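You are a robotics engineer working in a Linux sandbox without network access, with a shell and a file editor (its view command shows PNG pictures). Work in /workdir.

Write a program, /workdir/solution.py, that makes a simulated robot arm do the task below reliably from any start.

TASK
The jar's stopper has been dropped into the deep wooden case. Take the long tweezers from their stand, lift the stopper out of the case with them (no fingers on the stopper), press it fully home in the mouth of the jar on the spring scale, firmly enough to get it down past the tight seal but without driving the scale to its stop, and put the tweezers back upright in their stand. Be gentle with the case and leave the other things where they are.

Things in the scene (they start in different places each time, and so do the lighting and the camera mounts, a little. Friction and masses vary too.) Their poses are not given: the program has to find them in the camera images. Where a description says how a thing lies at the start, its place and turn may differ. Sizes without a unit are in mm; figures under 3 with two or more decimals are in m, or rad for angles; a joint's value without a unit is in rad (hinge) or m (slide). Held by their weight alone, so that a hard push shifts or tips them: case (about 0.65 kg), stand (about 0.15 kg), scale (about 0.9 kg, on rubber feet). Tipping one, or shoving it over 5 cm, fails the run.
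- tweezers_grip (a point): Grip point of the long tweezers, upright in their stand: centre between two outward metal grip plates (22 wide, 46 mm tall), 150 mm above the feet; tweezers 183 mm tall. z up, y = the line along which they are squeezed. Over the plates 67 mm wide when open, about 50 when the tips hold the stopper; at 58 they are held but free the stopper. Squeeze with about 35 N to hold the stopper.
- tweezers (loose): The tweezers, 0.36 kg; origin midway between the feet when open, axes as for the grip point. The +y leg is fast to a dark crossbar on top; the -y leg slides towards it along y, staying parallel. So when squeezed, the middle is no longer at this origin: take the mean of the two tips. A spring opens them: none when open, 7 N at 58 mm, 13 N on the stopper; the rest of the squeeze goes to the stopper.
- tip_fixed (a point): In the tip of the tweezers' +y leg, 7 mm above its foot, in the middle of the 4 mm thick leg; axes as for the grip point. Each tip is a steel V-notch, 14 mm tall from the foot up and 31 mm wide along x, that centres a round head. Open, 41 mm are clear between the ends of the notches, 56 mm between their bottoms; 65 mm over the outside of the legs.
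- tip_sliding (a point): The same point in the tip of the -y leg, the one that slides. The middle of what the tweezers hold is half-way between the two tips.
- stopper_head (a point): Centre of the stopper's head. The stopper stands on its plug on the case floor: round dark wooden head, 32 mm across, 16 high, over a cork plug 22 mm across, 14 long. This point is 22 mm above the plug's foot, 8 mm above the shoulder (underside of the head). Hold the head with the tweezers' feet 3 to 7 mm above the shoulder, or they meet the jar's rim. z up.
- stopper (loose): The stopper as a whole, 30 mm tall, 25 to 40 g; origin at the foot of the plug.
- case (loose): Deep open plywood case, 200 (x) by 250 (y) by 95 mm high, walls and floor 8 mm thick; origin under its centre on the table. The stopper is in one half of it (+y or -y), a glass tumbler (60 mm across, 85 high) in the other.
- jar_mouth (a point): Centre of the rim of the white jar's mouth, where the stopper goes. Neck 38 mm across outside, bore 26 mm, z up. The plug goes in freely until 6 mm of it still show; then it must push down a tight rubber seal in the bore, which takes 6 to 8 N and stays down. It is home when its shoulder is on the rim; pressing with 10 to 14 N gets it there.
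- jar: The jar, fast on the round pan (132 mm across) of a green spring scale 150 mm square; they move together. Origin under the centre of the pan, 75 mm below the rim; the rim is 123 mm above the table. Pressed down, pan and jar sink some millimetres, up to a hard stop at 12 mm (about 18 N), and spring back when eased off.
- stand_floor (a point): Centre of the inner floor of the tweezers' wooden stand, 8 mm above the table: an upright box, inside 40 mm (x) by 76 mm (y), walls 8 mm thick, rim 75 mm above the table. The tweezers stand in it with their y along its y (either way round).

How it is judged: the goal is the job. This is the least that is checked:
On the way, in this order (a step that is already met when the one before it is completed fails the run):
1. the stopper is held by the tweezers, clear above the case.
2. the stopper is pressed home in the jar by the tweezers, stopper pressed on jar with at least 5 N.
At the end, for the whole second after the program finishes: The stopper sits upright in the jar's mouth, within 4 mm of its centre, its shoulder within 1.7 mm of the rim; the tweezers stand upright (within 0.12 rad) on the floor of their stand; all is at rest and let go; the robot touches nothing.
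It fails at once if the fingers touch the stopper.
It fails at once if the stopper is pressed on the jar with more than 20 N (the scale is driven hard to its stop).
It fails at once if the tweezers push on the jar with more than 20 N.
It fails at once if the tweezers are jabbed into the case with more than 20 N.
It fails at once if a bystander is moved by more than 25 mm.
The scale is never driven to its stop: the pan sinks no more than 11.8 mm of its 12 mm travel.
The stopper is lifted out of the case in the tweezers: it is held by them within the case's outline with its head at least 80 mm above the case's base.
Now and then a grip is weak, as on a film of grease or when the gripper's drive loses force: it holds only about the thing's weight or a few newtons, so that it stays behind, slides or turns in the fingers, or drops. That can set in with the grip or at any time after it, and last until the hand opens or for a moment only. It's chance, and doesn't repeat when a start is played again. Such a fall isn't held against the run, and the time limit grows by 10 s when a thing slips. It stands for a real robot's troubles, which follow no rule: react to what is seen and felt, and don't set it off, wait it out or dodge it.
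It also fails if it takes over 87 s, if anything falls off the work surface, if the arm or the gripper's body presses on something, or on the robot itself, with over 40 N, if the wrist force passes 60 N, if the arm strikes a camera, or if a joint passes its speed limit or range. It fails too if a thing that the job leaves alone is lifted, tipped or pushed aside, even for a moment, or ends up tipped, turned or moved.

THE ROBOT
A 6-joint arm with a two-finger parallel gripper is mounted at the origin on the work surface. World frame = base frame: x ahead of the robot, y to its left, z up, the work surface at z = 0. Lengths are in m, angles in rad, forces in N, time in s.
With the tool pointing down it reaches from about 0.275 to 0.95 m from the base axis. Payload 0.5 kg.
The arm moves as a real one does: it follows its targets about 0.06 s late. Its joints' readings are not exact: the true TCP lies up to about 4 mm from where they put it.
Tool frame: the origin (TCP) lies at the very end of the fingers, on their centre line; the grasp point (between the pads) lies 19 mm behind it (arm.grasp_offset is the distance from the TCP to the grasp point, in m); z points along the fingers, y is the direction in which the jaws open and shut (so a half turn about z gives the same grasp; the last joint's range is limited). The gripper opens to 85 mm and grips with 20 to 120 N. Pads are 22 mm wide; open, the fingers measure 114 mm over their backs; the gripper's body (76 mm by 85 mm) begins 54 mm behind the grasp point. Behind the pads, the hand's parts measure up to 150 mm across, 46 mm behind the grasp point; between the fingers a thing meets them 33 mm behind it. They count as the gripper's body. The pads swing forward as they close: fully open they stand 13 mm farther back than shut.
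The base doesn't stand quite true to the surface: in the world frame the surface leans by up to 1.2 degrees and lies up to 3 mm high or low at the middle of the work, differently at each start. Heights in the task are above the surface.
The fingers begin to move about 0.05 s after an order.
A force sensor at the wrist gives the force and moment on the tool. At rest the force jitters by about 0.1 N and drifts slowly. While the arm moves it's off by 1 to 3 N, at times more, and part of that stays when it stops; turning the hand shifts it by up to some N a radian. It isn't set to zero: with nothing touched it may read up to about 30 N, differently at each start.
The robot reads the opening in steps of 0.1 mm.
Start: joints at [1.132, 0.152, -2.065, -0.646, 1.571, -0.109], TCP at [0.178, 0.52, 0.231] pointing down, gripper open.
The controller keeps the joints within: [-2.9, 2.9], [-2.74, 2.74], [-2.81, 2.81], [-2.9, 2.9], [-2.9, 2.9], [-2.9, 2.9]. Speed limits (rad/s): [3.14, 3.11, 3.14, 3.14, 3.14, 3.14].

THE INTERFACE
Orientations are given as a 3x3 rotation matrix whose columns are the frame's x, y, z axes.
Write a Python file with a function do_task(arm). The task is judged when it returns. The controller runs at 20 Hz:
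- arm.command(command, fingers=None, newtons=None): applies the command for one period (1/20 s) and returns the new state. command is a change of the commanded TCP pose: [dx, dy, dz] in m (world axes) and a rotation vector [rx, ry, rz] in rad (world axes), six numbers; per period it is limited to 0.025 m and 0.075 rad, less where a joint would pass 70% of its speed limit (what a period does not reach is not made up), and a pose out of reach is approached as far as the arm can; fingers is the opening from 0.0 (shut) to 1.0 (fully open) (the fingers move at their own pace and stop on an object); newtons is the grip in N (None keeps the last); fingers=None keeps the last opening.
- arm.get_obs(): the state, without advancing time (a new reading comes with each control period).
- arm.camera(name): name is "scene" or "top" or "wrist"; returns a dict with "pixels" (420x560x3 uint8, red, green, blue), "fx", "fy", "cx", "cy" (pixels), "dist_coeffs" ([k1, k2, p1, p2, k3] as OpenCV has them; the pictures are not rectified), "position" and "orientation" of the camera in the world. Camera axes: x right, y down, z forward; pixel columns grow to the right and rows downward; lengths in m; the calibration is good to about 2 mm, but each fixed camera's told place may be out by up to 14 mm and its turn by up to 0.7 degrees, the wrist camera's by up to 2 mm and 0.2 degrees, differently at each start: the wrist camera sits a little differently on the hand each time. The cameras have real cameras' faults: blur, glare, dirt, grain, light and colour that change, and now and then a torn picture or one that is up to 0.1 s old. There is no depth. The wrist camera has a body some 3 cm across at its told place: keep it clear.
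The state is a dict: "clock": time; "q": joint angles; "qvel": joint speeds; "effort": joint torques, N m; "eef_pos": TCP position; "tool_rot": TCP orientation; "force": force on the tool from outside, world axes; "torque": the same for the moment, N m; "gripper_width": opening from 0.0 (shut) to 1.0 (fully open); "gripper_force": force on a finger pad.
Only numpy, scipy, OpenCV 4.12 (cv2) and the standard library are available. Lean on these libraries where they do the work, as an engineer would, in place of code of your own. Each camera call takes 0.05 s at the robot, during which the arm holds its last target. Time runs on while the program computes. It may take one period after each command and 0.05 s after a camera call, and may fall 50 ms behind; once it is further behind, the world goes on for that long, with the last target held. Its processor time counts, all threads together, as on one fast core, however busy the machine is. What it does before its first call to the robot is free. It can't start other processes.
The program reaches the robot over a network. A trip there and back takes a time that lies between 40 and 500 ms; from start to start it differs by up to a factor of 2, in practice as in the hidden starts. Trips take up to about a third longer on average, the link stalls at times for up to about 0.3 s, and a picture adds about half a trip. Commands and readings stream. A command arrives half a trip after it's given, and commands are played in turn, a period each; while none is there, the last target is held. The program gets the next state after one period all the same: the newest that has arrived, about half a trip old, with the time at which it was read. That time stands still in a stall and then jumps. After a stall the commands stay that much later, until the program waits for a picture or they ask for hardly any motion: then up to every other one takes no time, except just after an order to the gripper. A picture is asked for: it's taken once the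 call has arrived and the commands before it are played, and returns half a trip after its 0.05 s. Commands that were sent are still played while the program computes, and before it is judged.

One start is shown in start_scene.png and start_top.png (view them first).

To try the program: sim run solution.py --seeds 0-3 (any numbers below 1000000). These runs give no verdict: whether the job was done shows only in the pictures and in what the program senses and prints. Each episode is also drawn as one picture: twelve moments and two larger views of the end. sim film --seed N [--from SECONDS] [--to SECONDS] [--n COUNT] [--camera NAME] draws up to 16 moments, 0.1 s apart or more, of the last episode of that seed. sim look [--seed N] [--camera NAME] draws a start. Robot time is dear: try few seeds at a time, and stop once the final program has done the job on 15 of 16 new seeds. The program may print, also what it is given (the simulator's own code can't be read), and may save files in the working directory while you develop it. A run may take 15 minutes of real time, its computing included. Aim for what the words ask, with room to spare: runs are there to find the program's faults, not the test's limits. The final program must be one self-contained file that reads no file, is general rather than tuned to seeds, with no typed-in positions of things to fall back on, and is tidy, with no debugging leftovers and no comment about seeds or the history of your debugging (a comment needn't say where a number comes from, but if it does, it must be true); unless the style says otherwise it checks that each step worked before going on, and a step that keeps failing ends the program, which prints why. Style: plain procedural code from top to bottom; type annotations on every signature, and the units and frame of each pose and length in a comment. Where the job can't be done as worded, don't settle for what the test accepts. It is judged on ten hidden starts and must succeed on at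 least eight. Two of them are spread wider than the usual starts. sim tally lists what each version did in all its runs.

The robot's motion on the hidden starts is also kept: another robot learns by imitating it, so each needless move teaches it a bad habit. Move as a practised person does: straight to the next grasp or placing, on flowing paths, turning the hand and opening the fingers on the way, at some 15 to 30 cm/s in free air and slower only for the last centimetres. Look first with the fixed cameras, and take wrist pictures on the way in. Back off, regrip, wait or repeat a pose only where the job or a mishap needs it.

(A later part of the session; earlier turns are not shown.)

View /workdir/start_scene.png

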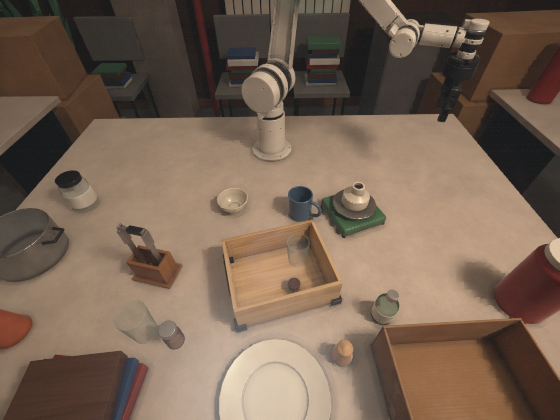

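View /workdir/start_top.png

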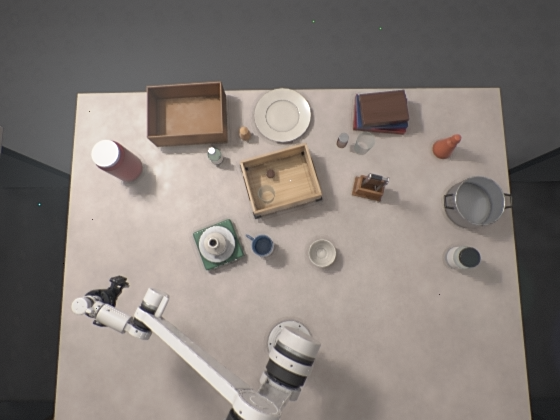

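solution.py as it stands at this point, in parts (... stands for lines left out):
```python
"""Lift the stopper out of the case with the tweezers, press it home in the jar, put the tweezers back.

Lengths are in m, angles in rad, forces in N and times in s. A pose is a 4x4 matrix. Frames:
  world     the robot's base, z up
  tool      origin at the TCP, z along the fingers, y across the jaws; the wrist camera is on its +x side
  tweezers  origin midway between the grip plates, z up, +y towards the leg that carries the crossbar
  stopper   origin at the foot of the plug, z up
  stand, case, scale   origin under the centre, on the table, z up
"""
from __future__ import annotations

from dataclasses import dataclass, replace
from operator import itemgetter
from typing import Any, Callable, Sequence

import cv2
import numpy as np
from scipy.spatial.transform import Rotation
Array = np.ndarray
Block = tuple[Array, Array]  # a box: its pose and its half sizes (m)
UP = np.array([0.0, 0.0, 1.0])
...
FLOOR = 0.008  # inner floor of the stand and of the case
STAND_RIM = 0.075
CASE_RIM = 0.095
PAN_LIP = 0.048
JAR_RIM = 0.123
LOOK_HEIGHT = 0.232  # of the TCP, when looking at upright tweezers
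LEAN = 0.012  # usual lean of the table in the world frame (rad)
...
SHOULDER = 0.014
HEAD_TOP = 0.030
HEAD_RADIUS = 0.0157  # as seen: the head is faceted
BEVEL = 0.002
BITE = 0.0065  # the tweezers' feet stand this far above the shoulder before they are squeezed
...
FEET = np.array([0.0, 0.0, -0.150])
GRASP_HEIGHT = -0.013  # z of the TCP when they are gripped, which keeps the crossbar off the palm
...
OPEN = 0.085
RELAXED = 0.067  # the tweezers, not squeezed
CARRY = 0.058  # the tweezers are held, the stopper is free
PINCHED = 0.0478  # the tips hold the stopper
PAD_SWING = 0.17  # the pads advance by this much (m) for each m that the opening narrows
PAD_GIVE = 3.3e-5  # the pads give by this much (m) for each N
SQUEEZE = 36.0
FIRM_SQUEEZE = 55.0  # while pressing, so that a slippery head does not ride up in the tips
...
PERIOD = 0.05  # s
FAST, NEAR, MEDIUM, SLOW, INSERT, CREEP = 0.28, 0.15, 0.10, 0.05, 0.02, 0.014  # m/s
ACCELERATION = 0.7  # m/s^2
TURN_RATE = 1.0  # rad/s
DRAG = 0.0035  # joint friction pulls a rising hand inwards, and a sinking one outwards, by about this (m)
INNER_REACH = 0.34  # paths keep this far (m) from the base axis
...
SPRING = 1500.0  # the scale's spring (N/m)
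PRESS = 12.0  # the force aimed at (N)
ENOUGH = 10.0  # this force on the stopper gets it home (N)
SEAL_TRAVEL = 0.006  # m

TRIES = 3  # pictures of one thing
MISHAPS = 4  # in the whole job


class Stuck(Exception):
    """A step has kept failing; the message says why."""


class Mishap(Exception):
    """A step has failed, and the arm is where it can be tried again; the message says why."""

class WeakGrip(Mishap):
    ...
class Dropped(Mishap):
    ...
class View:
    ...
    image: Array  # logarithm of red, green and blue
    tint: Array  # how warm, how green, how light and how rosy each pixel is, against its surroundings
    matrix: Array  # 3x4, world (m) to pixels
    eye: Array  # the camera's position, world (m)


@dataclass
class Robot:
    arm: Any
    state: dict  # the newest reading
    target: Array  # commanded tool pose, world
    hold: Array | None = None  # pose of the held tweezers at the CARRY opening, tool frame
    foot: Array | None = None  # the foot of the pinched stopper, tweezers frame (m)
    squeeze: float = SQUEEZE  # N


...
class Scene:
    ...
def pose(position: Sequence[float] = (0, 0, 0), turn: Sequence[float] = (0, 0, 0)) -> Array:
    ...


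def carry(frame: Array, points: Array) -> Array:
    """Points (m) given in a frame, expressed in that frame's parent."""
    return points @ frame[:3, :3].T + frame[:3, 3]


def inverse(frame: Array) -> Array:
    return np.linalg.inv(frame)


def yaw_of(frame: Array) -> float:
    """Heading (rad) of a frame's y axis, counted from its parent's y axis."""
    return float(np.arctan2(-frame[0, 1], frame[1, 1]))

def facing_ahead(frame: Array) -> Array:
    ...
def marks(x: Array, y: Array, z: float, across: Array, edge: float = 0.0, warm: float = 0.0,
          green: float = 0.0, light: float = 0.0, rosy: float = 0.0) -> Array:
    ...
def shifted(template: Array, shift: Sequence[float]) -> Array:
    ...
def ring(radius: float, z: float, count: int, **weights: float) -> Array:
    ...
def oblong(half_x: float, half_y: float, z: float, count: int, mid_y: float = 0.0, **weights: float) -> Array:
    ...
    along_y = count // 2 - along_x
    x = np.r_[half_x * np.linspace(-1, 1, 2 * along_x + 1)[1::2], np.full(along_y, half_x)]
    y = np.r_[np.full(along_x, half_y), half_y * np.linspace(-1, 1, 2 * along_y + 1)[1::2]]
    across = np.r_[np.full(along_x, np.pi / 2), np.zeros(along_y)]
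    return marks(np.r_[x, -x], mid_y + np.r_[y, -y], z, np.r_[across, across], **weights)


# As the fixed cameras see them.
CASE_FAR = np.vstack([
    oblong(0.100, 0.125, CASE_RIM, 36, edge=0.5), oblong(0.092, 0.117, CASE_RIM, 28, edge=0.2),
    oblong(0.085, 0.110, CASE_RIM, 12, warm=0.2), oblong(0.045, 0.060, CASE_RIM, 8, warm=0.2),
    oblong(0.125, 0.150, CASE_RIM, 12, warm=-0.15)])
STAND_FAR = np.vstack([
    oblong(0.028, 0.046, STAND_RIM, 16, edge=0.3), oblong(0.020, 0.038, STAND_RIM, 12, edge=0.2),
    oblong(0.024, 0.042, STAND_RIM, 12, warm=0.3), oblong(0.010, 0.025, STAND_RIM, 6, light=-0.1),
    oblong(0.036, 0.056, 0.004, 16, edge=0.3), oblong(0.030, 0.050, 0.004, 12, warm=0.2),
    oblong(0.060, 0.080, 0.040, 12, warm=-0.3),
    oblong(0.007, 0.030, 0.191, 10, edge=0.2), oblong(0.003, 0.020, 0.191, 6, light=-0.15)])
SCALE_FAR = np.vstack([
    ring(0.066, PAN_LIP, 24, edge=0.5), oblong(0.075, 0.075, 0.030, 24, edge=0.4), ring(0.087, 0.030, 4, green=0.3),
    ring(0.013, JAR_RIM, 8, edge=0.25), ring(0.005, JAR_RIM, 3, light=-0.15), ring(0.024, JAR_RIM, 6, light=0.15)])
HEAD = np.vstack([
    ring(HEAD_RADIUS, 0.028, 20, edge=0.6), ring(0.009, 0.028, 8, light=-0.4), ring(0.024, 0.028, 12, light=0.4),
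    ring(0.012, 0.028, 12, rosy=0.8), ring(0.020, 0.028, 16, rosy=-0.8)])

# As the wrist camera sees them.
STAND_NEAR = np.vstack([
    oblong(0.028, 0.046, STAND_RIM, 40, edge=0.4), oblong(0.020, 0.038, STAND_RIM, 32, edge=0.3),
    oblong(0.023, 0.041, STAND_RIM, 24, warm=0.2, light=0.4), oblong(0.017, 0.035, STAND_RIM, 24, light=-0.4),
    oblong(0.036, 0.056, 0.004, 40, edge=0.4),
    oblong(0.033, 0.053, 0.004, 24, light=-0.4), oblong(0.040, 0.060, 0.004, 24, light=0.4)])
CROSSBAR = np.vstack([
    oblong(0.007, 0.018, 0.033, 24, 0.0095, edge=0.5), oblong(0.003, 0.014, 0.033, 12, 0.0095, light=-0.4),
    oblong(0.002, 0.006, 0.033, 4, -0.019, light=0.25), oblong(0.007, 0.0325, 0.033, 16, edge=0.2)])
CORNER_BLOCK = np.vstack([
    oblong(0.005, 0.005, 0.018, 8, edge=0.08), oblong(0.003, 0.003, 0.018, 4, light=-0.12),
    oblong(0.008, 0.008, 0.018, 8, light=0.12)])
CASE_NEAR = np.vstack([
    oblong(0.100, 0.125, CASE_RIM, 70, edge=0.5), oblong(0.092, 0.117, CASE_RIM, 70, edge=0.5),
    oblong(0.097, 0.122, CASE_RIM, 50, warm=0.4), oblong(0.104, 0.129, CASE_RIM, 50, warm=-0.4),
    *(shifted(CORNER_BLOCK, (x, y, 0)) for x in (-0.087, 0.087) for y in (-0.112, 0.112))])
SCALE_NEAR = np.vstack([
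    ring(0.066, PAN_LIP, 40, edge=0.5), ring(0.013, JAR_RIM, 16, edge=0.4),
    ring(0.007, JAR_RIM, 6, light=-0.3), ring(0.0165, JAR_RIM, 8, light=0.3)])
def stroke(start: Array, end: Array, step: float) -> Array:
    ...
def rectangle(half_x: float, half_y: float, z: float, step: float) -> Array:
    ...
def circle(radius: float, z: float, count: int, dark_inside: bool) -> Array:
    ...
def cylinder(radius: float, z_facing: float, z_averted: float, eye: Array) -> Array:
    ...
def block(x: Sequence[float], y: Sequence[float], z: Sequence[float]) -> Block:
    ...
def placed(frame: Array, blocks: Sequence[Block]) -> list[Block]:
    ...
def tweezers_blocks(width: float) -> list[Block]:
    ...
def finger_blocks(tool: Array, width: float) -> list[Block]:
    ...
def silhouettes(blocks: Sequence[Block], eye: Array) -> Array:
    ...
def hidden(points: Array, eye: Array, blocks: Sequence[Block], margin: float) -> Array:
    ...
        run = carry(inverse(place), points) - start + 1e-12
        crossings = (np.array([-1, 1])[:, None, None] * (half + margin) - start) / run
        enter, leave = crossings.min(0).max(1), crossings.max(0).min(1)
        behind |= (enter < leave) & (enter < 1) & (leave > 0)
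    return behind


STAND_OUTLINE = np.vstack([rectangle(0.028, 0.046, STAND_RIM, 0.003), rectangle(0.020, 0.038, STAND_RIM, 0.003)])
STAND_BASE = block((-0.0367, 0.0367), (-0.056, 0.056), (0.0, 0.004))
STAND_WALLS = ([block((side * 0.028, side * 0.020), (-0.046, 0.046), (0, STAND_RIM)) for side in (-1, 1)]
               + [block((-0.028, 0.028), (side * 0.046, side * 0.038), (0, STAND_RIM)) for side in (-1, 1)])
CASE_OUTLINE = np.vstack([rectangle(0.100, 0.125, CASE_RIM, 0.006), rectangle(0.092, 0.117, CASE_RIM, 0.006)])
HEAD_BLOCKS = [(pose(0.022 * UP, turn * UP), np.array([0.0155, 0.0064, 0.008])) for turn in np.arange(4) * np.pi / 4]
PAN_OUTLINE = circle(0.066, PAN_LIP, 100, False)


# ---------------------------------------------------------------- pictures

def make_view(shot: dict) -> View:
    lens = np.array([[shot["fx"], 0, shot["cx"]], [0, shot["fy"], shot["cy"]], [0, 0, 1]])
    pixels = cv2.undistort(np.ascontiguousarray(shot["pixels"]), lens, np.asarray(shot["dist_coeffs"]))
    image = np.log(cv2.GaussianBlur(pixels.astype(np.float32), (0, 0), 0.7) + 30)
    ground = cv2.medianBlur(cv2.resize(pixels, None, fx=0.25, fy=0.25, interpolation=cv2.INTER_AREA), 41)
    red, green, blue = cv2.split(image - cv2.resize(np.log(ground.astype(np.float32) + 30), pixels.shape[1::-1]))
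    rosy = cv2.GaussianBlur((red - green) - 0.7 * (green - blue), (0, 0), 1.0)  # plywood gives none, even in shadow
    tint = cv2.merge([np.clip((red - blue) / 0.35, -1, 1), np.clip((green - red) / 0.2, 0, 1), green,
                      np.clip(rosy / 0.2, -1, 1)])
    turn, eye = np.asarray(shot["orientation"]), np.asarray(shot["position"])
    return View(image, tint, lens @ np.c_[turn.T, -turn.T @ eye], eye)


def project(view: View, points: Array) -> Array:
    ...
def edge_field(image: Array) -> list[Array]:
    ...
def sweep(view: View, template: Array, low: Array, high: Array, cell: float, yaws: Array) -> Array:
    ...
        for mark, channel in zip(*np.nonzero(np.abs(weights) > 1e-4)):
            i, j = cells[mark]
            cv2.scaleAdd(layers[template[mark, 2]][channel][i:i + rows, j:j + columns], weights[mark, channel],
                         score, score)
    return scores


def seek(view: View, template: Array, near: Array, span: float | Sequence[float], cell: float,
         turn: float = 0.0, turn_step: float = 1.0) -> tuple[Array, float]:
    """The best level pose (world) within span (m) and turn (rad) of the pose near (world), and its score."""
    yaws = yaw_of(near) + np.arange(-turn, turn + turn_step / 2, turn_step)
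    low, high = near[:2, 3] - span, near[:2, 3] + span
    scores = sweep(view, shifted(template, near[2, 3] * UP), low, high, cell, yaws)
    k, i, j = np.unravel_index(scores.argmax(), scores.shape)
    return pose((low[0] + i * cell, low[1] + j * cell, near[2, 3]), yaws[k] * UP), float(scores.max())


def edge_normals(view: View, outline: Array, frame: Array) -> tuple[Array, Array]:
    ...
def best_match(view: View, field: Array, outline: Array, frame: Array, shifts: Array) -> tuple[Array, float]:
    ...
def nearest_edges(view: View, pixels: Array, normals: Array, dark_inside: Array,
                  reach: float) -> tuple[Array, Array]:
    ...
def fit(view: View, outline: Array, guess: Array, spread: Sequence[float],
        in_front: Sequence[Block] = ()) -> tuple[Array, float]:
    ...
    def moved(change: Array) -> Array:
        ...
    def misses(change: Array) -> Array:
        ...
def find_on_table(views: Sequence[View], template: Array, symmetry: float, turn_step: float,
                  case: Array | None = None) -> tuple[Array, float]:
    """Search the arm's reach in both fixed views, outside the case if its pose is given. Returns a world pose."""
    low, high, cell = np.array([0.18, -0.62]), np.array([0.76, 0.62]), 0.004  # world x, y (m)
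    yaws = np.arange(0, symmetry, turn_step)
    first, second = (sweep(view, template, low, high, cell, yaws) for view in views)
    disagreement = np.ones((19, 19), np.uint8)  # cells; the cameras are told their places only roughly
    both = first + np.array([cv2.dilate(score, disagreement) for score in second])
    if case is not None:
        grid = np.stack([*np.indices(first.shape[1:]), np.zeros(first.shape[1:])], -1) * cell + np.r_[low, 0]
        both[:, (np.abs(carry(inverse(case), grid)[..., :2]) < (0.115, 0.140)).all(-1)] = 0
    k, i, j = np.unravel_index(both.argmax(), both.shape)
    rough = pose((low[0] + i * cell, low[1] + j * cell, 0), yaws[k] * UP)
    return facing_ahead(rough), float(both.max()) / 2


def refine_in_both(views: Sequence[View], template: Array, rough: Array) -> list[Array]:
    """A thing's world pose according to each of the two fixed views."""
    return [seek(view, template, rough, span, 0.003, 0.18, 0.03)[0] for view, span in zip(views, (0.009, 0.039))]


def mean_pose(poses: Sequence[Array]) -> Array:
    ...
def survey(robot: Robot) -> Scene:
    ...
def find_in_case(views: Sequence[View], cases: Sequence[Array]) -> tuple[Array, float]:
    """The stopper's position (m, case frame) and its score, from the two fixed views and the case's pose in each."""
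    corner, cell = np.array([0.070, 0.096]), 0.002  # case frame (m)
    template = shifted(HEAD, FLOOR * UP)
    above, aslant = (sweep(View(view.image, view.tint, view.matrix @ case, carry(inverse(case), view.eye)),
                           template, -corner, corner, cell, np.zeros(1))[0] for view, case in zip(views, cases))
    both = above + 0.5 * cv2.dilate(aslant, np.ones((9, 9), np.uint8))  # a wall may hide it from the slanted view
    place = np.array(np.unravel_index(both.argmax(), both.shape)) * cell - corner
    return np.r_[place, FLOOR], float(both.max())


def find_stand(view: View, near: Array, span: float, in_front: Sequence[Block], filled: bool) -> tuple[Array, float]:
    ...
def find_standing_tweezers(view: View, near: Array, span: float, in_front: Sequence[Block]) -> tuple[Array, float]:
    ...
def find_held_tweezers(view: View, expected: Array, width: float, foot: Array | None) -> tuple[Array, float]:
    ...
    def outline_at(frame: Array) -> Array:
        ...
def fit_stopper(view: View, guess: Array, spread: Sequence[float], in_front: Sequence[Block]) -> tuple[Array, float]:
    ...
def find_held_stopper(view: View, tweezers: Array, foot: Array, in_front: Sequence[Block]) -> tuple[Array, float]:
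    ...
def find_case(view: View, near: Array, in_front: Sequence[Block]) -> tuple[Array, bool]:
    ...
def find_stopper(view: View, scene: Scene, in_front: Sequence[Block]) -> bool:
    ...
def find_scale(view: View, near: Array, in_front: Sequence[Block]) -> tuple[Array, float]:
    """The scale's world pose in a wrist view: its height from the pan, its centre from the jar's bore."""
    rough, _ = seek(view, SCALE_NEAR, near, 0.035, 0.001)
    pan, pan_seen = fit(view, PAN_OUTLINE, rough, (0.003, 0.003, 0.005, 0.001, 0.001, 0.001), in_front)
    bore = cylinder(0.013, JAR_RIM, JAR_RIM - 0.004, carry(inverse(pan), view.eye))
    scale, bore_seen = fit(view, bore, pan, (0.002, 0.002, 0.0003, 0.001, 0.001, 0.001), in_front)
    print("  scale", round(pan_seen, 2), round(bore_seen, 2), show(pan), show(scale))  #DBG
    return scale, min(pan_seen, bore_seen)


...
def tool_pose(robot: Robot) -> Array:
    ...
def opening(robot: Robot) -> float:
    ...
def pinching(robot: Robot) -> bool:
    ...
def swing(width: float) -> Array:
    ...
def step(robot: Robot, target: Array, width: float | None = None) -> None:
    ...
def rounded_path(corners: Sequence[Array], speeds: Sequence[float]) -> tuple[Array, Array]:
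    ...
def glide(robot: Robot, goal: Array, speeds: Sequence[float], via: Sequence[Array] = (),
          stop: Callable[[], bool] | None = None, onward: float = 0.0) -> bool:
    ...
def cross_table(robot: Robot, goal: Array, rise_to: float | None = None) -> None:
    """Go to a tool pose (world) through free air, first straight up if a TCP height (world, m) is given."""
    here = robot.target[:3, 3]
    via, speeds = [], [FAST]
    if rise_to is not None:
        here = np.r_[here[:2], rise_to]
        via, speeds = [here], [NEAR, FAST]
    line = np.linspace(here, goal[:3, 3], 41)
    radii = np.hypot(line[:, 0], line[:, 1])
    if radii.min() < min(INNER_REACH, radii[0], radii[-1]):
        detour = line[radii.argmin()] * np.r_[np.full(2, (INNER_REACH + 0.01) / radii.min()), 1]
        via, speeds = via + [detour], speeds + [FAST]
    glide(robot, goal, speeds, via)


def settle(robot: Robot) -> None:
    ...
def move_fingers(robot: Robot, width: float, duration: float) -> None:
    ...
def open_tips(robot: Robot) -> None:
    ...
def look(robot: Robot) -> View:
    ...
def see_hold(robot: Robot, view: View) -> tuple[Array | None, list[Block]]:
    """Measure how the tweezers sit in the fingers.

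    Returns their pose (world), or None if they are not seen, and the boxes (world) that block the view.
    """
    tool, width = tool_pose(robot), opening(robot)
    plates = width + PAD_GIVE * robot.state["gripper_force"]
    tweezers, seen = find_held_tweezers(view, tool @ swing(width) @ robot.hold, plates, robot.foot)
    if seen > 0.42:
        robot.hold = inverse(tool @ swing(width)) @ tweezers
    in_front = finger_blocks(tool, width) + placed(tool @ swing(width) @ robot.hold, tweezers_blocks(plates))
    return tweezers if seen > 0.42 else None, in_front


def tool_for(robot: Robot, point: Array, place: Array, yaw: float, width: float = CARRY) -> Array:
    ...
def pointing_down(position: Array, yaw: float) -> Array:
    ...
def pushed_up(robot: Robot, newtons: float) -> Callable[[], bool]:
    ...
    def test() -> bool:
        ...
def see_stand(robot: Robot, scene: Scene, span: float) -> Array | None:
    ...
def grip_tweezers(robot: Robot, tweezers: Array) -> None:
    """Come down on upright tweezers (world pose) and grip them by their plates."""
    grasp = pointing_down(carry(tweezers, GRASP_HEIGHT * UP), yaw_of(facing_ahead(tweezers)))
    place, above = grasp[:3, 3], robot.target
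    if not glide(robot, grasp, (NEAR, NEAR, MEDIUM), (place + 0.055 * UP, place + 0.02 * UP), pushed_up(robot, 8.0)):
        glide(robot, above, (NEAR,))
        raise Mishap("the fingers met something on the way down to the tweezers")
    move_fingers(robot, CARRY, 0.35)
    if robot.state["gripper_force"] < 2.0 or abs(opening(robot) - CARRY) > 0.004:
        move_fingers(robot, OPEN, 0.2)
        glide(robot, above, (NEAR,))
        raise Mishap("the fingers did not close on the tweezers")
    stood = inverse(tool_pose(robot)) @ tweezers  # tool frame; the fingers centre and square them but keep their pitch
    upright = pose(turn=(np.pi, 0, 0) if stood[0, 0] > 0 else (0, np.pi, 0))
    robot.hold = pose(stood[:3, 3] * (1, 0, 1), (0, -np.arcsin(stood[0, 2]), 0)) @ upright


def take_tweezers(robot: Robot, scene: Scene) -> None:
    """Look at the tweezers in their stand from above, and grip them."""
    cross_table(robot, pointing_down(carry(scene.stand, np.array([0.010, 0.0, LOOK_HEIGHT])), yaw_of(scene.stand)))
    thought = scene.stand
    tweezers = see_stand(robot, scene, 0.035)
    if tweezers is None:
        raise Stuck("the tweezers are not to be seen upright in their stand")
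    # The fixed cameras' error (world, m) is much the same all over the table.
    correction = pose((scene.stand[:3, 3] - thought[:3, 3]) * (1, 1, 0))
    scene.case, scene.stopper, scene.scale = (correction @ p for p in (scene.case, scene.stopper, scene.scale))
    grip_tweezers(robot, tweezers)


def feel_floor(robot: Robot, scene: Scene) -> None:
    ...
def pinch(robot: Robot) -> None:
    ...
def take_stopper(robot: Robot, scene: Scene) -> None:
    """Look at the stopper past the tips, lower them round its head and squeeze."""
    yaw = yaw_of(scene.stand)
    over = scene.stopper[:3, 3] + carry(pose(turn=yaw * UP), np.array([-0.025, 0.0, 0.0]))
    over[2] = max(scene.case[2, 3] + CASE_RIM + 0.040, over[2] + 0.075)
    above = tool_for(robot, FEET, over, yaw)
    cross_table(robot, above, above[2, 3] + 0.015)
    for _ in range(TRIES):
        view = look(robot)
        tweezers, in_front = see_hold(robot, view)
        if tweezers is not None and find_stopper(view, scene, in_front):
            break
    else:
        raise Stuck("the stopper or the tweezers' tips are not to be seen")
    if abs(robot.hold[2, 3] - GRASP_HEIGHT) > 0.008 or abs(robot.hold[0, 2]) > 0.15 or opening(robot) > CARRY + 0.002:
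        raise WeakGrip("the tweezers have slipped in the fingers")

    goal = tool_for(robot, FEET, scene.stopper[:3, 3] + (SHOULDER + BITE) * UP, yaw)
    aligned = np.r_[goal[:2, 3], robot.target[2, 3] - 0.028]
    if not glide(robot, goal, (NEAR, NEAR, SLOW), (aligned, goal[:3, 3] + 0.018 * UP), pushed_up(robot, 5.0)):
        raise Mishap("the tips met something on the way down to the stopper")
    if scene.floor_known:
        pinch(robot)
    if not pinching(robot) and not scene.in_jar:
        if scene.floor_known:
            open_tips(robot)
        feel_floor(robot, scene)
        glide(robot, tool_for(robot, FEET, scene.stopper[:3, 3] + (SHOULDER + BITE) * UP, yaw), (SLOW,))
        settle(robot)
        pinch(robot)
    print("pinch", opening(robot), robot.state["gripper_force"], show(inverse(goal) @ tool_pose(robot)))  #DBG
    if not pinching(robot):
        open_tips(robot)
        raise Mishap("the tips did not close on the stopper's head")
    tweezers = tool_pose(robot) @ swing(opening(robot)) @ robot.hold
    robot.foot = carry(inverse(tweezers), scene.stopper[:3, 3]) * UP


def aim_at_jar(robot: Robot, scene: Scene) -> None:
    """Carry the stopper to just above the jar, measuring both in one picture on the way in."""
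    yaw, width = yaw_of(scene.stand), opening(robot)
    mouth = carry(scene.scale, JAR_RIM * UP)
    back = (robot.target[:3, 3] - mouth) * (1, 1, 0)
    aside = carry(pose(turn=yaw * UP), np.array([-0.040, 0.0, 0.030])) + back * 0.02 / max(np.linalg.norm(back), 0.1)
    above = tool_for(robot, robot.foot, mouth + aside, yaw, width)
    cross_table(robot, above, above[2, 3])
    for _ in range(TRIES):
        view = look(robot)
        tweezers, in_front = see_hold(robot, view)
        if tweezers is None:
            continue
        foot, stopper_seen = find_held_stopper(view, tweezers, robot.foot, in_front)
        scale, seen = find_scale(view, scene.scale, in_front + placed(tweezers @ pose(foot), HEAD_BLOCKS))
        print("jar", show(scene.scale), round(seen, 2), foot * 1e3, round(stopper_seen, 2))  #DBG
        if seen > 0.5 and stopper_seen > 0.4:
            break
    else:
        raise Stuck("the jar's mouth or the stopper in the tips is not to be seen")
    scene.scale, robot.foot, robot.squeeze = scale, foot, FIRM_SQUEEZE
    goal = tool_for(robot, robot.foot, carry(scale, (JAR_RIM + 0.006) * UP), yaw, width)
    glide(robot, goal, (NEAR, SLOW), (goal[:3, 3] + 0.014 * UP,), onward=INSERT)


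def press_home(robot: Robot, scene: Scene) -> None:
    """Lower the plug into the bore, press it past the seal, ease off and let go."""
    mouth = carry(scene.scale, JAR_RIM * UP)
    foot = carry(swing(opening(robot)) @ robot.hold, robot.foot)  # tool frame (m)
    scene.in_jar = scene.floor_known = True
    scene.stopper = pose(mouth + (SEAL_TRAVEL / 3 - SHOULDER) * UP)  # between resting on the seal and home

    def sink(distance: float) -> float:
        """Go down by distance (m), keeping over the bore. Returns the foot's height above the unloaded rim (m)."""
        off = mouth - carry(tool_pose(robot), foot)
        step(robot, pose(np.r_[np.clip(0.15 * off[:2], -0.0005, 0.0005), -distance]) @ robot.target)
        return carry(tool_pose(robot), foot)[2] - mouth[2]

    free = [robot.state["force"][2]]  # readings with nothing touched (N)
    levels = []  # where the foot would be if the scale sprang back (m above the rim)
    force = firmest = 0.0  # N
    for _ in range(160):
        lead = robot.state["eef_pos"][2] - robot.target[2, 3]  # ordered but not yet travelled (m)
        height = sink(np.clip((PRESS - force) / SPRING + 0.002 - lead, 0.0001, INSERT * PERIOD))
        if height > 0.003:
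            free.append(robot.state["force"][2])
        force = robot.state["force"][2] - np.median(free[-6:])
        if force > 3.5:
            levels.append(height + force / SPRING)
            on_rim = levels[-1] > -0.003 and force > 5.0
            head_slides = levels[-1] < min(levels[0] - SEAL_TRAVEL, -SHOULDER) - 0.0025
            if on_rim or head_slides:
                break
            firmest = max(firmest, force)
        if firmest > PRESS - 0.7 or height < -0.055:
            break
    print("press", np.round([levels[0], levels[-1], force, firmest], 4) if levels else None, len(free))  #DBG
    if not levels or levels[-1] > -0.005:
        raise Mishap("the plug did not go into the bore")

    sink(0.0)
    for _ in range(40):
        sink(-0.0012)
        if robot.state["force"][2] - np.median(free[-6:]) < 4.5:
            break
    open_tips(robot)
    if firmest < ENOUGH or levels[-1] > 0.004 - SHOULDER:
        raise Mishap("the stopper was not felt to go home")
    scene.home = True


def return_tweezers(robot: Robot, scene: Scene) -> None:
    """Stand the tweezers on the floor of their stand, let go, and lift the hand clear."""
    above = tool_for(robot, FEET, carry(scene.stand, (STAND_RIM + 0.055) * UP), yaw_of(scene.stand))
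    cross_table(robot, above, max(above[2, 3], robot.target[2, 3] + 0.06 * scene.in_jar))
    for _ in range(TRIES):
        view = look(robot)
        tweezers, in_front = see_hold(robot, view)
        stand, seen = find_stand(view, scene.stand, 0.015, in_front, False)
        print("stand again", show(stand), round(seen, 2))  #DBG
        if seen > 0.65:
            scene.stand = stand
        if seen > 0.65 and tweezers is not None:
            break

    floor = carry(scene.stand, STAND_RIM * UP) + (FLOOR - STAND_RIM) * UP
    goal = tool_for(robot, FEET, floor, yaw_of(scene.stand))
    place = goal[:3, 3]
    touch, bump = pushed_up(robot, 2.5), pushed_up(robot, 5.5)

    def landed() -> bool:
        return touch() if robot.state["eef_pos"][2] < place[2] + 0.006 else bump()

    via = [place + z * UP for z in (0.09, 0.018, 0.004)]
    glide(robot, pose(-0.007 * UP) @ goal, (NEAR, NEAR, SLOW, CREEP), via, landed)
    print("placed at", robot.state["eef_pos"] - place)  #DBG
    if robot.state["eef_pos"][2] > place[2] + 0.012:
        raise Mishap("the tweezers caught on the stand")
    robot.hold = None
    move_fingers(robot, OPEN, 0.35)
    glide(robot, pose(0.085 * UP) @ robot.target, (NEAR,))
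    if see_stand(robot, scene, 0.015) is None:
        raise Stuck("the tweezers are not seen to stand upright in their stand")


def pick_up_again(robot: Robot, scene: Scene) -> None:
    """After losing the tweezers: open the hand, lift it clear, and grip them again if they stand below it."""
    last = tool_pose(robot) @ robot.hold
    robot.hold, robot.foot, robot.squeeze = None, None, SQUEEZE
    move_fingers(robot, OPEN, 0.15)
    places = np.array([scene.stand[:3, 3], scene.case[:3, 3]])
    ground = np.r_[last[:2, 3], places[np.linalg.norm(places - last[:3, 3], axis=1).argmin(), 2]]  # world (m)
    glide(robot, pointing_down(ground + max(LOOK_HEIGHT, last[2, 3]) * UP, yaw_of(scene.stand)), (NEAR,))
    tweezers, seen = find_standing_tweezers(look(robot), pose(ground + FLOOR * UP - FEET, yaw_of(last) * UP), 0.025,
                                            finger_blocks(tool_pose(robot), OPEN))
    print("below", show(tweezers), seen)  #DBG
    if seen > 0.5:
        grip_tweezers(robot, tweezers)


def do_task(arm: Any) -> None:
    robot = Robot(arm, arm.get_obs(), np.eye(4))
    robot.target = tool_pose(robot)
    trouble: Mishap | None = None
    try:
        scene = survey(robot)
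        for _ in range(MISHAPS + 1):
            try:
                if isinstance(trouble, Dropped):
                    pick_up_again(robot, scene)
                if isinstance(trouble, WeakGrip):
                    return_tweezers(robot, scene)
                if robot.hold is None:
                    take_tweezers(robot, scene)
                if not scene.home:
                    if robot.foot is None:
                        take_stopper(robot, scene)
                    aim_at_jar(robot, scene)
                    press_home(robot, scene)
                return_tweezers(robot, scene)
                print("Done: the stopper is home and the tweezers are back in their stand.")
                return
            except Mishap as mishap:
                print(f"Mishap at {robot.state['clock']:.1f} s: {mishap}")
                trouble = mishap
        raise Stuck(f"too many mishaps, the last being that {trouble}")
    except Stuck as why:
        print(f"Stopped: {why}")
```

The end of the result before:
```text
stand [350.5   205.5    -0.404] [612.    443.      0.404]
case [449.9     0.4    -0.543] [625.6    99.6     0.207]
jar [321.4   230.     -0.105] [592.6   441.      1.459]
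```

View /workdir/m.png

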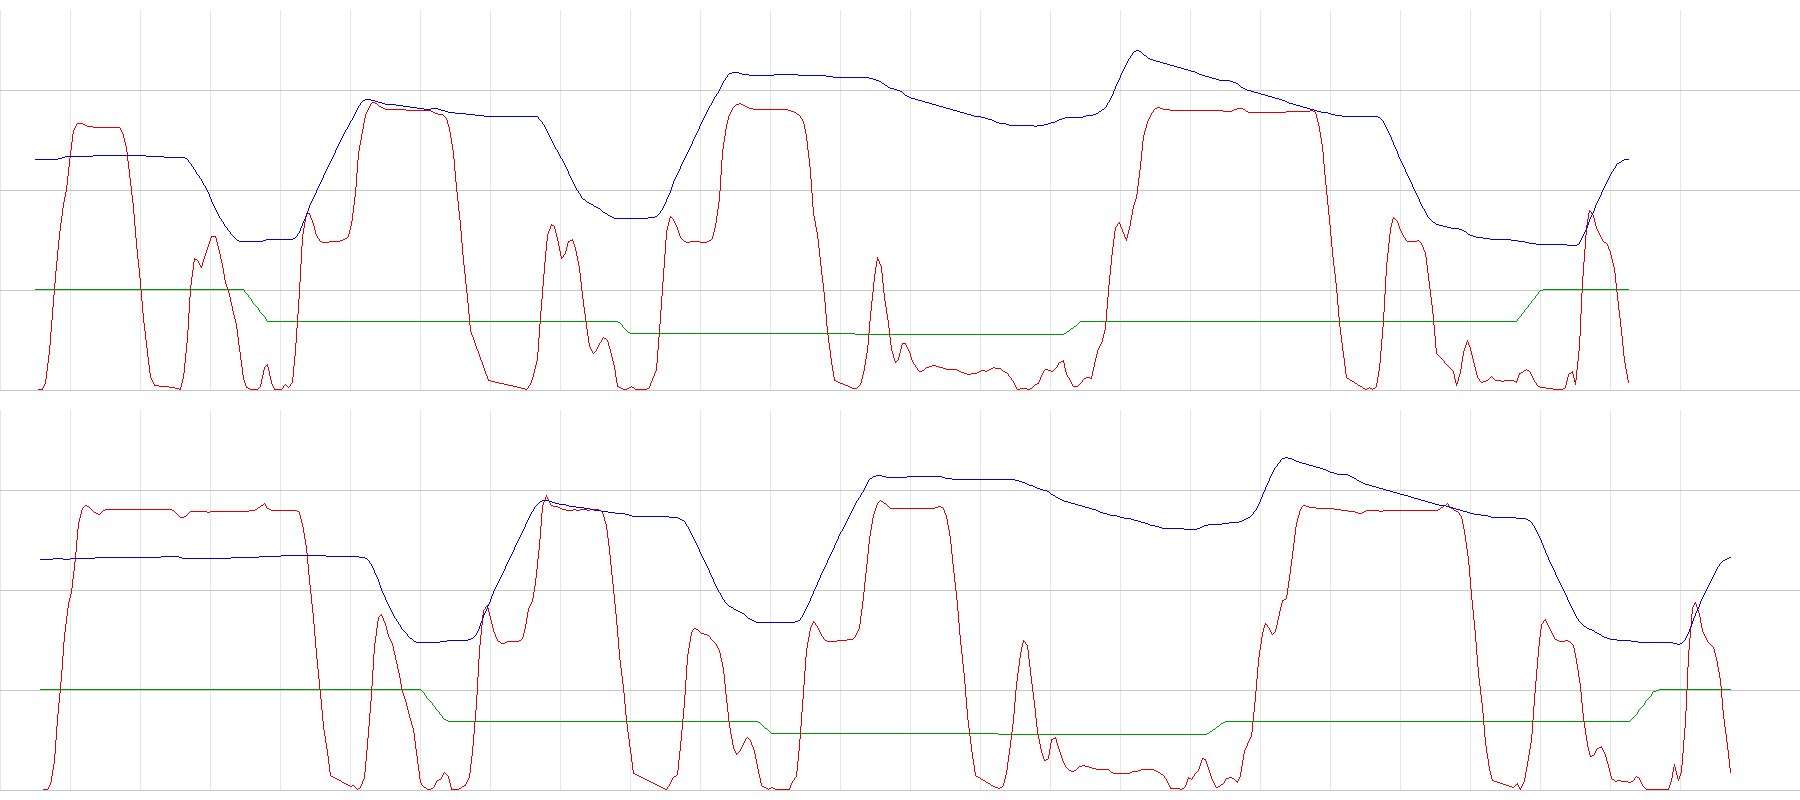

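```bash
cd /workdir; cp solution.py dev/solution_dbg.py; grep -v '#DBG' dev/solution_dbg.py > solution.py; python3 - <<'E'
s=open('solution.py').read()
def rep(a,b,n=1):
    global s
    assert s.count(a)==n,(a,s.count(a))
    s=s.replace(a,b)
rep('''    scene.home = True
''','''    scene.home = True
    print(f"Pressed with {firmest:.1f} N: the plug went {1000 * (levels[0] - levels[-1]):.1f} mm down past the seal.")
''')
rep('''def inverse(frame: Array) -> Array:
''','''def inverse(frame: Array) -> Array:
    """The pose (m) of a frame's parent in that frame."""
''')
rep('''def make_view(shot: dict) -> View:
''','''def make_view(shot: dict) -> View:
    """Prepare what arm.camera() returned for searching and measuring."""
''')
rep('''def do_task(arm: Any) -> None:
''','''def do_task(arm: Any) -> None:
    """Do the job step by step; after a mishap, take it up again from where things stand."""
''')
rep('''class Robot:
''','''class Robot:
    """The arm, and what is known of the things that it holds."""
''')
rep('''    """Search the arm's reach in both fixed views, outside the case if its pose is given. Returns a world pose."""
''','''    """Search the table in both fixed views, outside the case if its world pose is given.

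    Yaws from 0 to symmetry (rad) are tried, turn_step (rad) apart. Returns the best world pose and its score.
    """
''')
rep('''    """A thing's world pose according to each of the two fixed views."""''','''    """A thing's world pose according to each of the two fixed views, close to rough (world)."""''')
rep('''    """The best level pose (world) within span (m) and turn (rad) of the pose near (world), and its score."""
''','''    """The best level pose (world) within span (m) and turn (rad) of the pose near (world), and its score.

    The poses tried are cell (m) and turn_step (rad) apart.
    """
''')
rep("span: float | Sequence[float], cell","span: float, cell")
rep('''    """The scale's world pose in a wrist view: its height from the pan, its centre from the jar's bore."""
''','''    """The scale's world pose in a wrist view, close to near (world), and the share seen.

    Its height is taken from the pan, its centre from the jar's bore.
    """
''')
rep('''    """Go to a tool pose (world) through free air''','''    """Go to a tool pose (world) through free air''')
rep('''    corner, cell = np.array''','''    corner, cell = np.array''')
rep("""    via = [place + z * UP for z in (0.09, 0.018, 0.004)]
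""","""    via = [place + z * UP for z in (0.09, 0.018, 0.004)]  # TCP, world (m)
""")
rep("""    over = scene.stopper[:3, 3] + carry(pose(turn=yaw * UP), np.array([-0.025, 0.0, 0.0]))
""","""    over = scene.stopper[:3, 3] + carry(pose(turn=yaw * UP), np.array([-0.025, 0.0, 0.0]))  # the feet, world (m)
""")
rep("""    above = tool_for(robot, FEET, over, yaw)
""","""    above = tool_for(robot, FEET, over, yaw)  # tool pose, world
""")
rep("""(SHOULDER + BITE) * UP, yaw)
    aligned = np.r_[goal[:2, 3], robot.target[2, 3] - 0.028]
""","""(SHOULDER + BITE) * UP, yaw)  # tool pose, world
    aligned = np.r_[goal[:2, 3], robot.target[2, 3] - 0.028]  # TCP, world (m)
""")
rep("""    mouth = carry(scene.scale, JAR_RIM * UP)
""","""    mouth = carry(scene.scale, JAR_RIM * UP)  # world (m)
""",2)
rep("""    back = (robot.target[:3, 3] - mouth) * (1, 1, 0)
""","""    # The picture is taken with the stopper's foot aside from the mouth (world, m), where it hides none of the bore.
    back = (robot.target[:3, 3] - mouth) * (1, 1, 0)
""")
rep("mouth + aside, yaw, width)\n","mouth + aside, yaw, width)  # tool pose, world\n")
rep("(JAR_RIM + 0.006) * UP), yaw, width)\n","(JAR_RIM + 0.006) * UP), yaw, width)  # tool pose, world\n")
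rep("(STAND_RIM + 0.055) * UP), yaw_of(scene.stand))\n","(STAND_RIM + 0.055) * UP), yaw_of(scene.stand))  # world\n")
rep("(FLOOR - STAND_RIM) * UP\n","(FLOOR - STAND_RIM) * UP  # under the opening, world (m)\n")
rep("""floor, yaw_of(scene.stand))
    place = goal[:3, 3]
""","""floor, yaw_of(scene.stand))  # tool pose, world
    place = goal[:3, 3]  # TCP, world (m)
""")
rep("    last = tool_pose(robot) @ robot.hold\n","    last = tool_pose(robot) @ robot.hold  # where the tweezers would be if still held, world\n")
rep("yaw_of(facing_ahead(tweezers)))\n    place, above = grasp[:3, 3], robot.target\n","yaw_of(facing_ahead(tweezers)))  # tool pose, world\n    place, above = grasp[:3, 3], robot.target  # TCP (m) and tool pose, world\n")
rep("    thought = scene.stand\n","    thought = scene.stand  # world\n")
rep("    tweezers = tool_pose(robot) @ swing(opening(robot)) @ robot.hold\n","    tweezers = tool_pose(robot) @ swing(opening(robot)) @ robot.hold  # world\n")
rep("""    tool, width = tool_pose(robot), opening(robot)
    plates = width + PAD_GIVE * robot.state["gripper_force"]
""","""    tool, width = tool_pose(robot), opening(robot)  # world; m
    plates = width + PAD_GIVE * robot.state["gripper_force"]  # width over the plates (m)
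""")
rep("STAND_OUTLINE = np","# Each in its thing's frame (m).\nSTAND_OUTLINE = np")
rep("# As the fixed cameras see them.","# As the fixed cameras see them (m, each in its thing's frame).")
rep("# As the wrist camera sees them.","# As the wrist camera sees them (m, each in its thing's frame).")
rep('''class Stuck''','''class Stuck''')
rep("  stand, case, scale   origin under the centre, on the table, z up\n","  stand, case, scale   origin under the centre, on the table, z up\nA parameter named in_front lists boxes (world) that hide parts of the thing sought.\n")
open('solution.py','w').write(s)
E
awk 'length>120{print FILENAME": "FNR": "length}' solution.py; python3 -m pyflakes solution.py 2>&1 | head; python3 - <<'E'
import ast,re
s=open('/workdir/solution.py').read();t=ast.parse(s)
for n in ast.walk(t):
    if isinstance(n,ast.Lambda): print('lambda',n.lineno)
    if isinstance(n,ast.FunctionDef):
        if n.returns is None or any(a.annotation is None for a in n.args.args): print('ann',n.name)
        st={x.id for x in ast.walk(n) if isinstance(x,ast.Name) and isinstance(x.ctx,ast.Store)}|{a.arg for a in n.args.args};ld={x.id for x in ast.walk(n) if isinstance(x,ast.Name) and isinstance(x.ctx,ast.Load)}
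        if st-ld-{'_'}: print('unused',n.name,st-ld)
for n in t.body:
    names=[n.name] if isinstance(n,(ast.FunctionDef,ast.ClassDef)) else [x.id for x in ast.walk(n) if isinstance(x,ast.Name) and isinstance(x.ctx,ast.Store)]
    for k in names:
        if len(re.findall(r'\b%s\b'%k,s))<2: print('unused top',k)
E
grep -n "show(\|seed\|DBG" solution.py; wc -l solution.py; sed -n '/^# -* the job/,$p' solution.py
```

```text
unused top do_task
1064 solution.py
# ---------------------------------------------------------------- the job

def see_stand(robot: Robot, scene: Scene, span: float) -> Array | None:
    """With the empty hand above the stand: the world pose of the tweezers upright in it, or None.

    The stand is sought within span (m) of where it was thought to be.
    """
    for _ in range(TRIES):
        view = look(robot)
        fingers = finger_blocks(tool_pose(robot), OPEN)
        stand, stand_seen = find_stand(view, scene.stand, span, fingers, True)
        tweezers, seen = find_standing_tweezers(view, stand @ pose(FLOOR * UP - FEET), 0.008,
                                                fingers + placed(stand, STAND_WALLS))
        if stand_seen > 0.65 and seen > 0.45:
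            scene.stand = stand
            return tweezers
    return None


def grip_tweezers(robot: Robot, tweezers: Array) -> None:
    """Come down on upright tweezers (world pose) and grip them by their plates."""
    grasp = pointing_down(carry(tweezers, GRASP_HEIGHT * UP), yaw_of(facing_ahead(tweezers)))  # tool pose, world
    place, above = grasp[:3, 3], robot.target  # TCP (m) and tool pose, world
    if not glide(robot, grasp, (NEAR, NEAR, MEDIUM), (place + 0.055 * UP, place + 0.02 * UP), pushed_up(robot, 8.0)):
        glide(robot, above, (NEAR,))
        raise Mishap("the fingers met something on the way down to the tweezers")
    move_fingers(robot, CARRY, 0.35)
    if robot.state["gripper_force"] < 2.0 or abs(opening(robot) - CARRY) > 0.004:
        move_fingers(robot, OPEN, 0.2)
        glide(robot, above, (NEAR,))
        raise Mishap("the fingers did not close on the tweezers")
    stood = inverse(tool_pose(robot)) @ tweezers  # tool frame; the fingers centre and square them but keep their pitch
    upright = pose(turn=(np.pi, 0, 0) if stood[0, 0] > 0 else (0, np.pi, 0))
    robot.hold = pose(stood[:3, 3] * (1, 0, 1), (0, -np.arcsin(stood[0, 2]), 0)) @ upright


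def take_tweezers(robot: Robot, scene: Scene) -> None:
    """Look at the tweezers in their stand from above, and grip them."""
    cross_table(robot, pointing_down(carry(scene.stand, np.array([0.010, 0.0, LOOK_HEIGHT])), yaw_of(scene.stand)))
    thought = scene.stand  # world
    tweezers = see_stand(robot, scene, 0.035)
    if tweezers is None:
        raise Stuck("the tweezers are not to be seen upright in their stand")
    # The fixed cameras' error (world, m) is much the same all over the table.
    correction = pose((scene.stand[:3, 3] - thought[:3, 3]) * (1, 1, 0))
    scene.case, scene.stopper, scene.scale = (correction @ p for p in (scene.case, scene.stopper, scene.scale))
    grip_tweezers(robot, tweezers)


def feel_floor(robot: Robot, scene: Scene) -> None:
    """With the open tips round the stopper, touch down lightly to learn the height of the case's floor."""
    settle(robot)
    if glide(robot, pose(-0.036 * UP) @ robot.target, (CREEP,), stop=pushed_up(robot, 1.8)):
        raise Mishap("the case's floor was not felt")
    scene.stopper[2, 3] = carry(tool_pose(robot) @ robot.hold, FEET)[2]


def pinch(robot: Robot) -> None:
    """Squeeze the tweezers as far as they go."""
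    move_fingers(robot, PINCHED - 0.008, 0.3)
    if robot.state["gripper_force"] < SQUEEZE / 2:
        open_tips(robot)
        raise WeakGrip("the fingers are too weak to squeeze the tweezers")


def take_stopper(robot: Robot, scene: Scene) -> None:
    """Look at the stopper past the tips, lower them round its head and squeeze."""
    yaw = yaw_of(scene.stand)
    over = scene.stopper[:3, 3] + carry(pose(turn=yaw * UP), np.array([-0.025, 0.0, 0.0]))  # the feet, world (m)
    over[2] = max(scene.case[2, 3] + CASE_RIM + 0.040, over[2] + 0.075)
    above = tool_for(robot, FEET, over, yaw)  # tool pose, world
    cross_table(robot, above, above[2, 3] + 0.015)
    for _ in range(TRIES):
        view = look(robot)
        tweezers, in_front = see_hold(robot, view)
        if tweezers is not None and find_stopper(view, scene, in_front):
            break
    else:
        raise Stuck("the stopper or the tweezers' tips are not to be seen")
    if abs(robot.hold[2, 3] - GRASP_HEIGHT) > 0.008 or abs(robot.hold[0, 2]) > 0.15 or opening(robot) > CARRY + 0.002:
        raise WeakGrip("the tweezers have slipped in the fingers")

    goal = tool_for(robot, FEET, scene.stopper[:3, 3] + (SHOULDER + BITE) * UP, yaw)  # tool pose, world
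    aligned = np.r_[goal[:2, 3], robot.target[2, 3] - 0.028]  # TCP, world (m)
    if not glide(robot, goal, (NEAR, NEAR, SLOW), (aligned, goal[:3, 3] + 0.018 * UP), pushed_up(robot, 5.0)):
        raise Mishap("the tips met something on the way down to the stopper")
    if scene.floor_known:
        pinch(robot)
    if not pinching(robot) and not scene.in_jar:
        if scene.floor_known:
            open_tips(robot)
        feel_floor(robot, scene)
        glide(robot, tool_for(robot, FEET, scene.stopper[:3, 3] + (SHOULDER + BITE) * UP, yaw), (SLOW,))
        settle(robot)
        pinch(robot)
    if not pinching(robot):
        open_tips(robot)
        raise Mishap("the tips did not close on the stopper's head")
    tweezers = tool_pose(robot) @ swing(opening(robot)) @ robot.hold  # world
    robot.foot = carry(inverse(tweezers), scene.stopper[:3, 3]) * UP


def aim_at_jar(robot: Robot, scene: Scene) -> None:
    """Carry the stopper to just above the jar, measuring both in one picture on the way in."""
    yaw, width = yaw_of(scene.stand), opening(robot)
    mouth = carry(scene.scale, JAR_RIM * UP)  # world (m)
    # The picture is taken with the stopper's foot aside from the mouth (world, m), where it hides none of the bore.
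    back = (robot.target[:3, 3] - mouth) * (1, 1, 0)
    aside = carry(pose(turn=yaw * UP), np.array([-0.040, 0.0, 0.030])) + back * 0.02 / max(np.linalg.norm(back), 0.1)
    above = tool_for(robot, robot.foot, mouth + aside, yaw, width)  # tool pose, world
    cross_table(robot, above, above[2, 3])
    for _ in range(TRIES):
        view = look(robot)
        tweezers, in_front = see_hold(robot, view)
        if tweezers is None:
            continue
        foot, stopper_seen = find_held_stopper(view, tweezers, robot.foot, in_front)
        scale, seen = find_scale(view, scene.scale, in_front + placed(tweezers @ pose(foot), HEAD_BLOCKS))
        if seen > 0.5 and stopper_seen > 0.4:
            break
    else:
        raise Stuck("the jar's mouth or the stopper in the tips is not to be seen")
    scene.scale, robot.foot, robot.squeeze = scale, foot, FIRM_SQUEEZE
    goal = tool_for(robot, robot.foot, carry(scale, (JAR_RIM + 0.006) * UP), yaw, width)  # tool pose, world
    glide(robot, goal, (NEAR, SLOW), (goal[:3, 3] + 0.014 * UP,), onward=INSERT)


def press_home(robot: Robot, scene: Scene) -> None:
    """Lower the plug into the bore, press it past the seal, ease off and let go."""
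    mouth = carry(scene.scale, JAR_RIM * UP)  # world (m)
    foot = carry(swing(opening(robot)) @ robot.hold, robot.foot)  # tool frame (m)
    scene.in_jar = scene.floor_known = True
    scene.stopper = pose(mouth + (SEAL_TRAVEL / 3 - SHOULDER) * UP)  # between resting on the seal and home

    def sink(distance: float) -> float:
        """Go down by distance (m), keeping over the bore. Returns the foot's height above the unloaded rim (m)."""
        off = mouth - carry(tool_pose(robot), foot)
        step(robot, pose(np.r_[np.clip(0.15 * off[:2], -0.0005, 0.0005), -distance]) @ robot.target)
        return carry(tool_pose(robot), foot)[2] - mouth[2]

    free = [robot.state["force"][2]]  # readings with nothing touched (N)
    levels = []  # where the foot would be if the scale sprang back (m above the rim)
    force = firmest = 0.0  # N
    for _ in range(160):
        lead = robot.state["eef_pos"][2] - robot.target[2, 3]  # ordered but not yet travelled (m)
        height = sink(np.clip((PRESS - force) / SPRING + 0.002 - lead, 0.0001, INSERT * PERIOD))
        if height > 0.003:
            free.append(robot.state["force"][2])
        force = robot.state["force"][2] - np.median(free[-6:])
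        if force > 3.5:
            levels.append(height + force / SPRING)
            on_rim = levels[-1] > -0.003 and force > 5.0
            head_slides = levels[-1] < min(levels[0] - SEAL_TRAVEL, -SHOULDER) - 0.0025
            if on_rim or head_slides:
                break
            firmest = max(firmest, force)
        if firmest > PRESS - 0.7 or height < -0.055:
            break
    if not levels or levels[-1] > -0.005:
        raise Mishap("the plug did not go into the bore")

    sink(0.0)
    for _ in range(40):
        sink(-0.0012)
        if robot.state["force"][2] - np.median(free[-6:]) < 4.5:
            break
    open_tips(robot)
    if firmest < ENOUGH or levels[-1] > 0.004 - SHOULDER:
        raise Mishap("the stopper was not felt to go home")
    scene.home = True
    print(f"Pressed with {firmest:.1f} N: the plug went {1000 * (levels[0] - levels[-1]):.1f} mm down past the seal.")


def return_tweezers(robot: Robot, scene: Scene) -> None:
    """Stand the tweezers on the floor of their stand, let go, and lift the hand clear."""
    above = tool_for(robot, FEET, carry(scene.stand, (STAND_RIM + 0.055) * UP), yaw_of(scene.stand))  # world
    cross_table(robot, above, max(above[2, 3], robot.target[2, 3] + 0.06 * scene.in_jar))
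    for _ in range(TRIES):
        view = look(robot)
        tweezers, in_front = see_hold(robot, view)
        stand, seen = find_stand(view, scene.stand, 0.015, in_front, False)
        if seen > 0.65:
            scene.stand = stand
        if seen > 0.65 and tweezers is not None:
            break

    floor = carry(scene.stand, STAND_RIM * UP) + (FLOOR - STAND_RIM) * UP  # under the opening, world (m)
    goal = tool_for(robot, FEET, floor, yaw_of(scene.stand))  # tool pose, world
    place = goal[:3, 3]  # TCP, world (m)
    touch, bump = pushed_up(robot, 2.5), pushed_up(robot, 5.5)

    def landed() -> bool:
        return touch() if robot.state["eef_pos"][2] < place[2] + 0.006 else bump()

    via = [place + z * UP for z in (0.09, 0.018, 0.004)]  # TCP, world (m)
    glide(robot, pose(-0.007 * UP) @ goal, (NEAR, NEAR, SLOW, CREEP), via, landed)
    if robot.state["eef_pos"][2] > place[2] + 0.012:
        raise Mishap("the tweezers caught on the stand")
    robot.hold = None
    move_fingers(robot, OPEN, 0.35)
    glide(robot, pose(0.085 * UP) @ robot.target, (NEAR,))
    if see_stand(robot, scene, 0.015) is None:
        raise Stuck("the tweezers are not seen to stand upright in their stand")


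def pick_up_again(robot: Robot, scene: Scene) -> None:
    """After losing the tweezers: open the hand, lift it clear, and grip them again if they stand below it."""
    last = tool_pose(robot) @ robot.hold  # where the tweezers would be if still held, world
    robot.hold, robot.foot, robot.squeeze = None, None, SQUEEZE
    move_fingers(robot, OPEN, 0.15)
    places = np.array([scene.stand[:3, 3], scene.case[:3, 3]])
    ground = np.r_[last[:2, 3], places[np.linalg.norm(places - last[:3, 3], axis=1).argmin(), 2]]  # world (m)
    glide(robot, pointing_down(ground + max(LOOK_HEIGHT, last[2, 3]) * UP, yaw_of(scene.stand)), (NEAR,))
    tweezers, seen = find_standing_tweezers(look(robot), pose(ground + FLOOR * UP - FEET, yaw_of(last) * UP), 0.025,
                                            finger_blocks(tool_pose(robot), OPEN))
    if seen > 0.5:
        grip_tweezers(robot, tweezers)


def do_task(arm: Any) -> None:
    """Do the job step by step; after a mishap, take it up again from where things stand."""
    robot = Robot(arm, arm.get_obs(), np.eye(4))
    robot.target = tool_pose(robot)
    trouble: Mishap | None = None
    try:
        scene = survey(robot)
        for _ in range(MISHAPS + 1):
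            try:
                if isinstance(trouble, Dropped):
                    pick_up_again(robot, scene)
                if isinstance(trouble, WeakGrip):
                    return_tweezers(robot, scene)
                if robot.hold is None:
                    take_tweezers(robot, scene)
                if not scene.home:
                    if robot.foot is None:
                        take_stopper(robot, scene)
                    aim_at_jar(robot, scene)
                    press_home(robot, scene)
                return_tweezers(robot, scene)
                print("Done: the stopper is home and the tweezers are back in their stand.")
                return
            except Mishap as mishap:
                print(f"Mishap at {robot.state['clock']:.1f} s: {mishap}")
                trouble = mishap
        raise Stuck(f"too many mishaps, the last being that {trouble}")
    except Stuck as why:
        print(f"Stopped: {why}")
```

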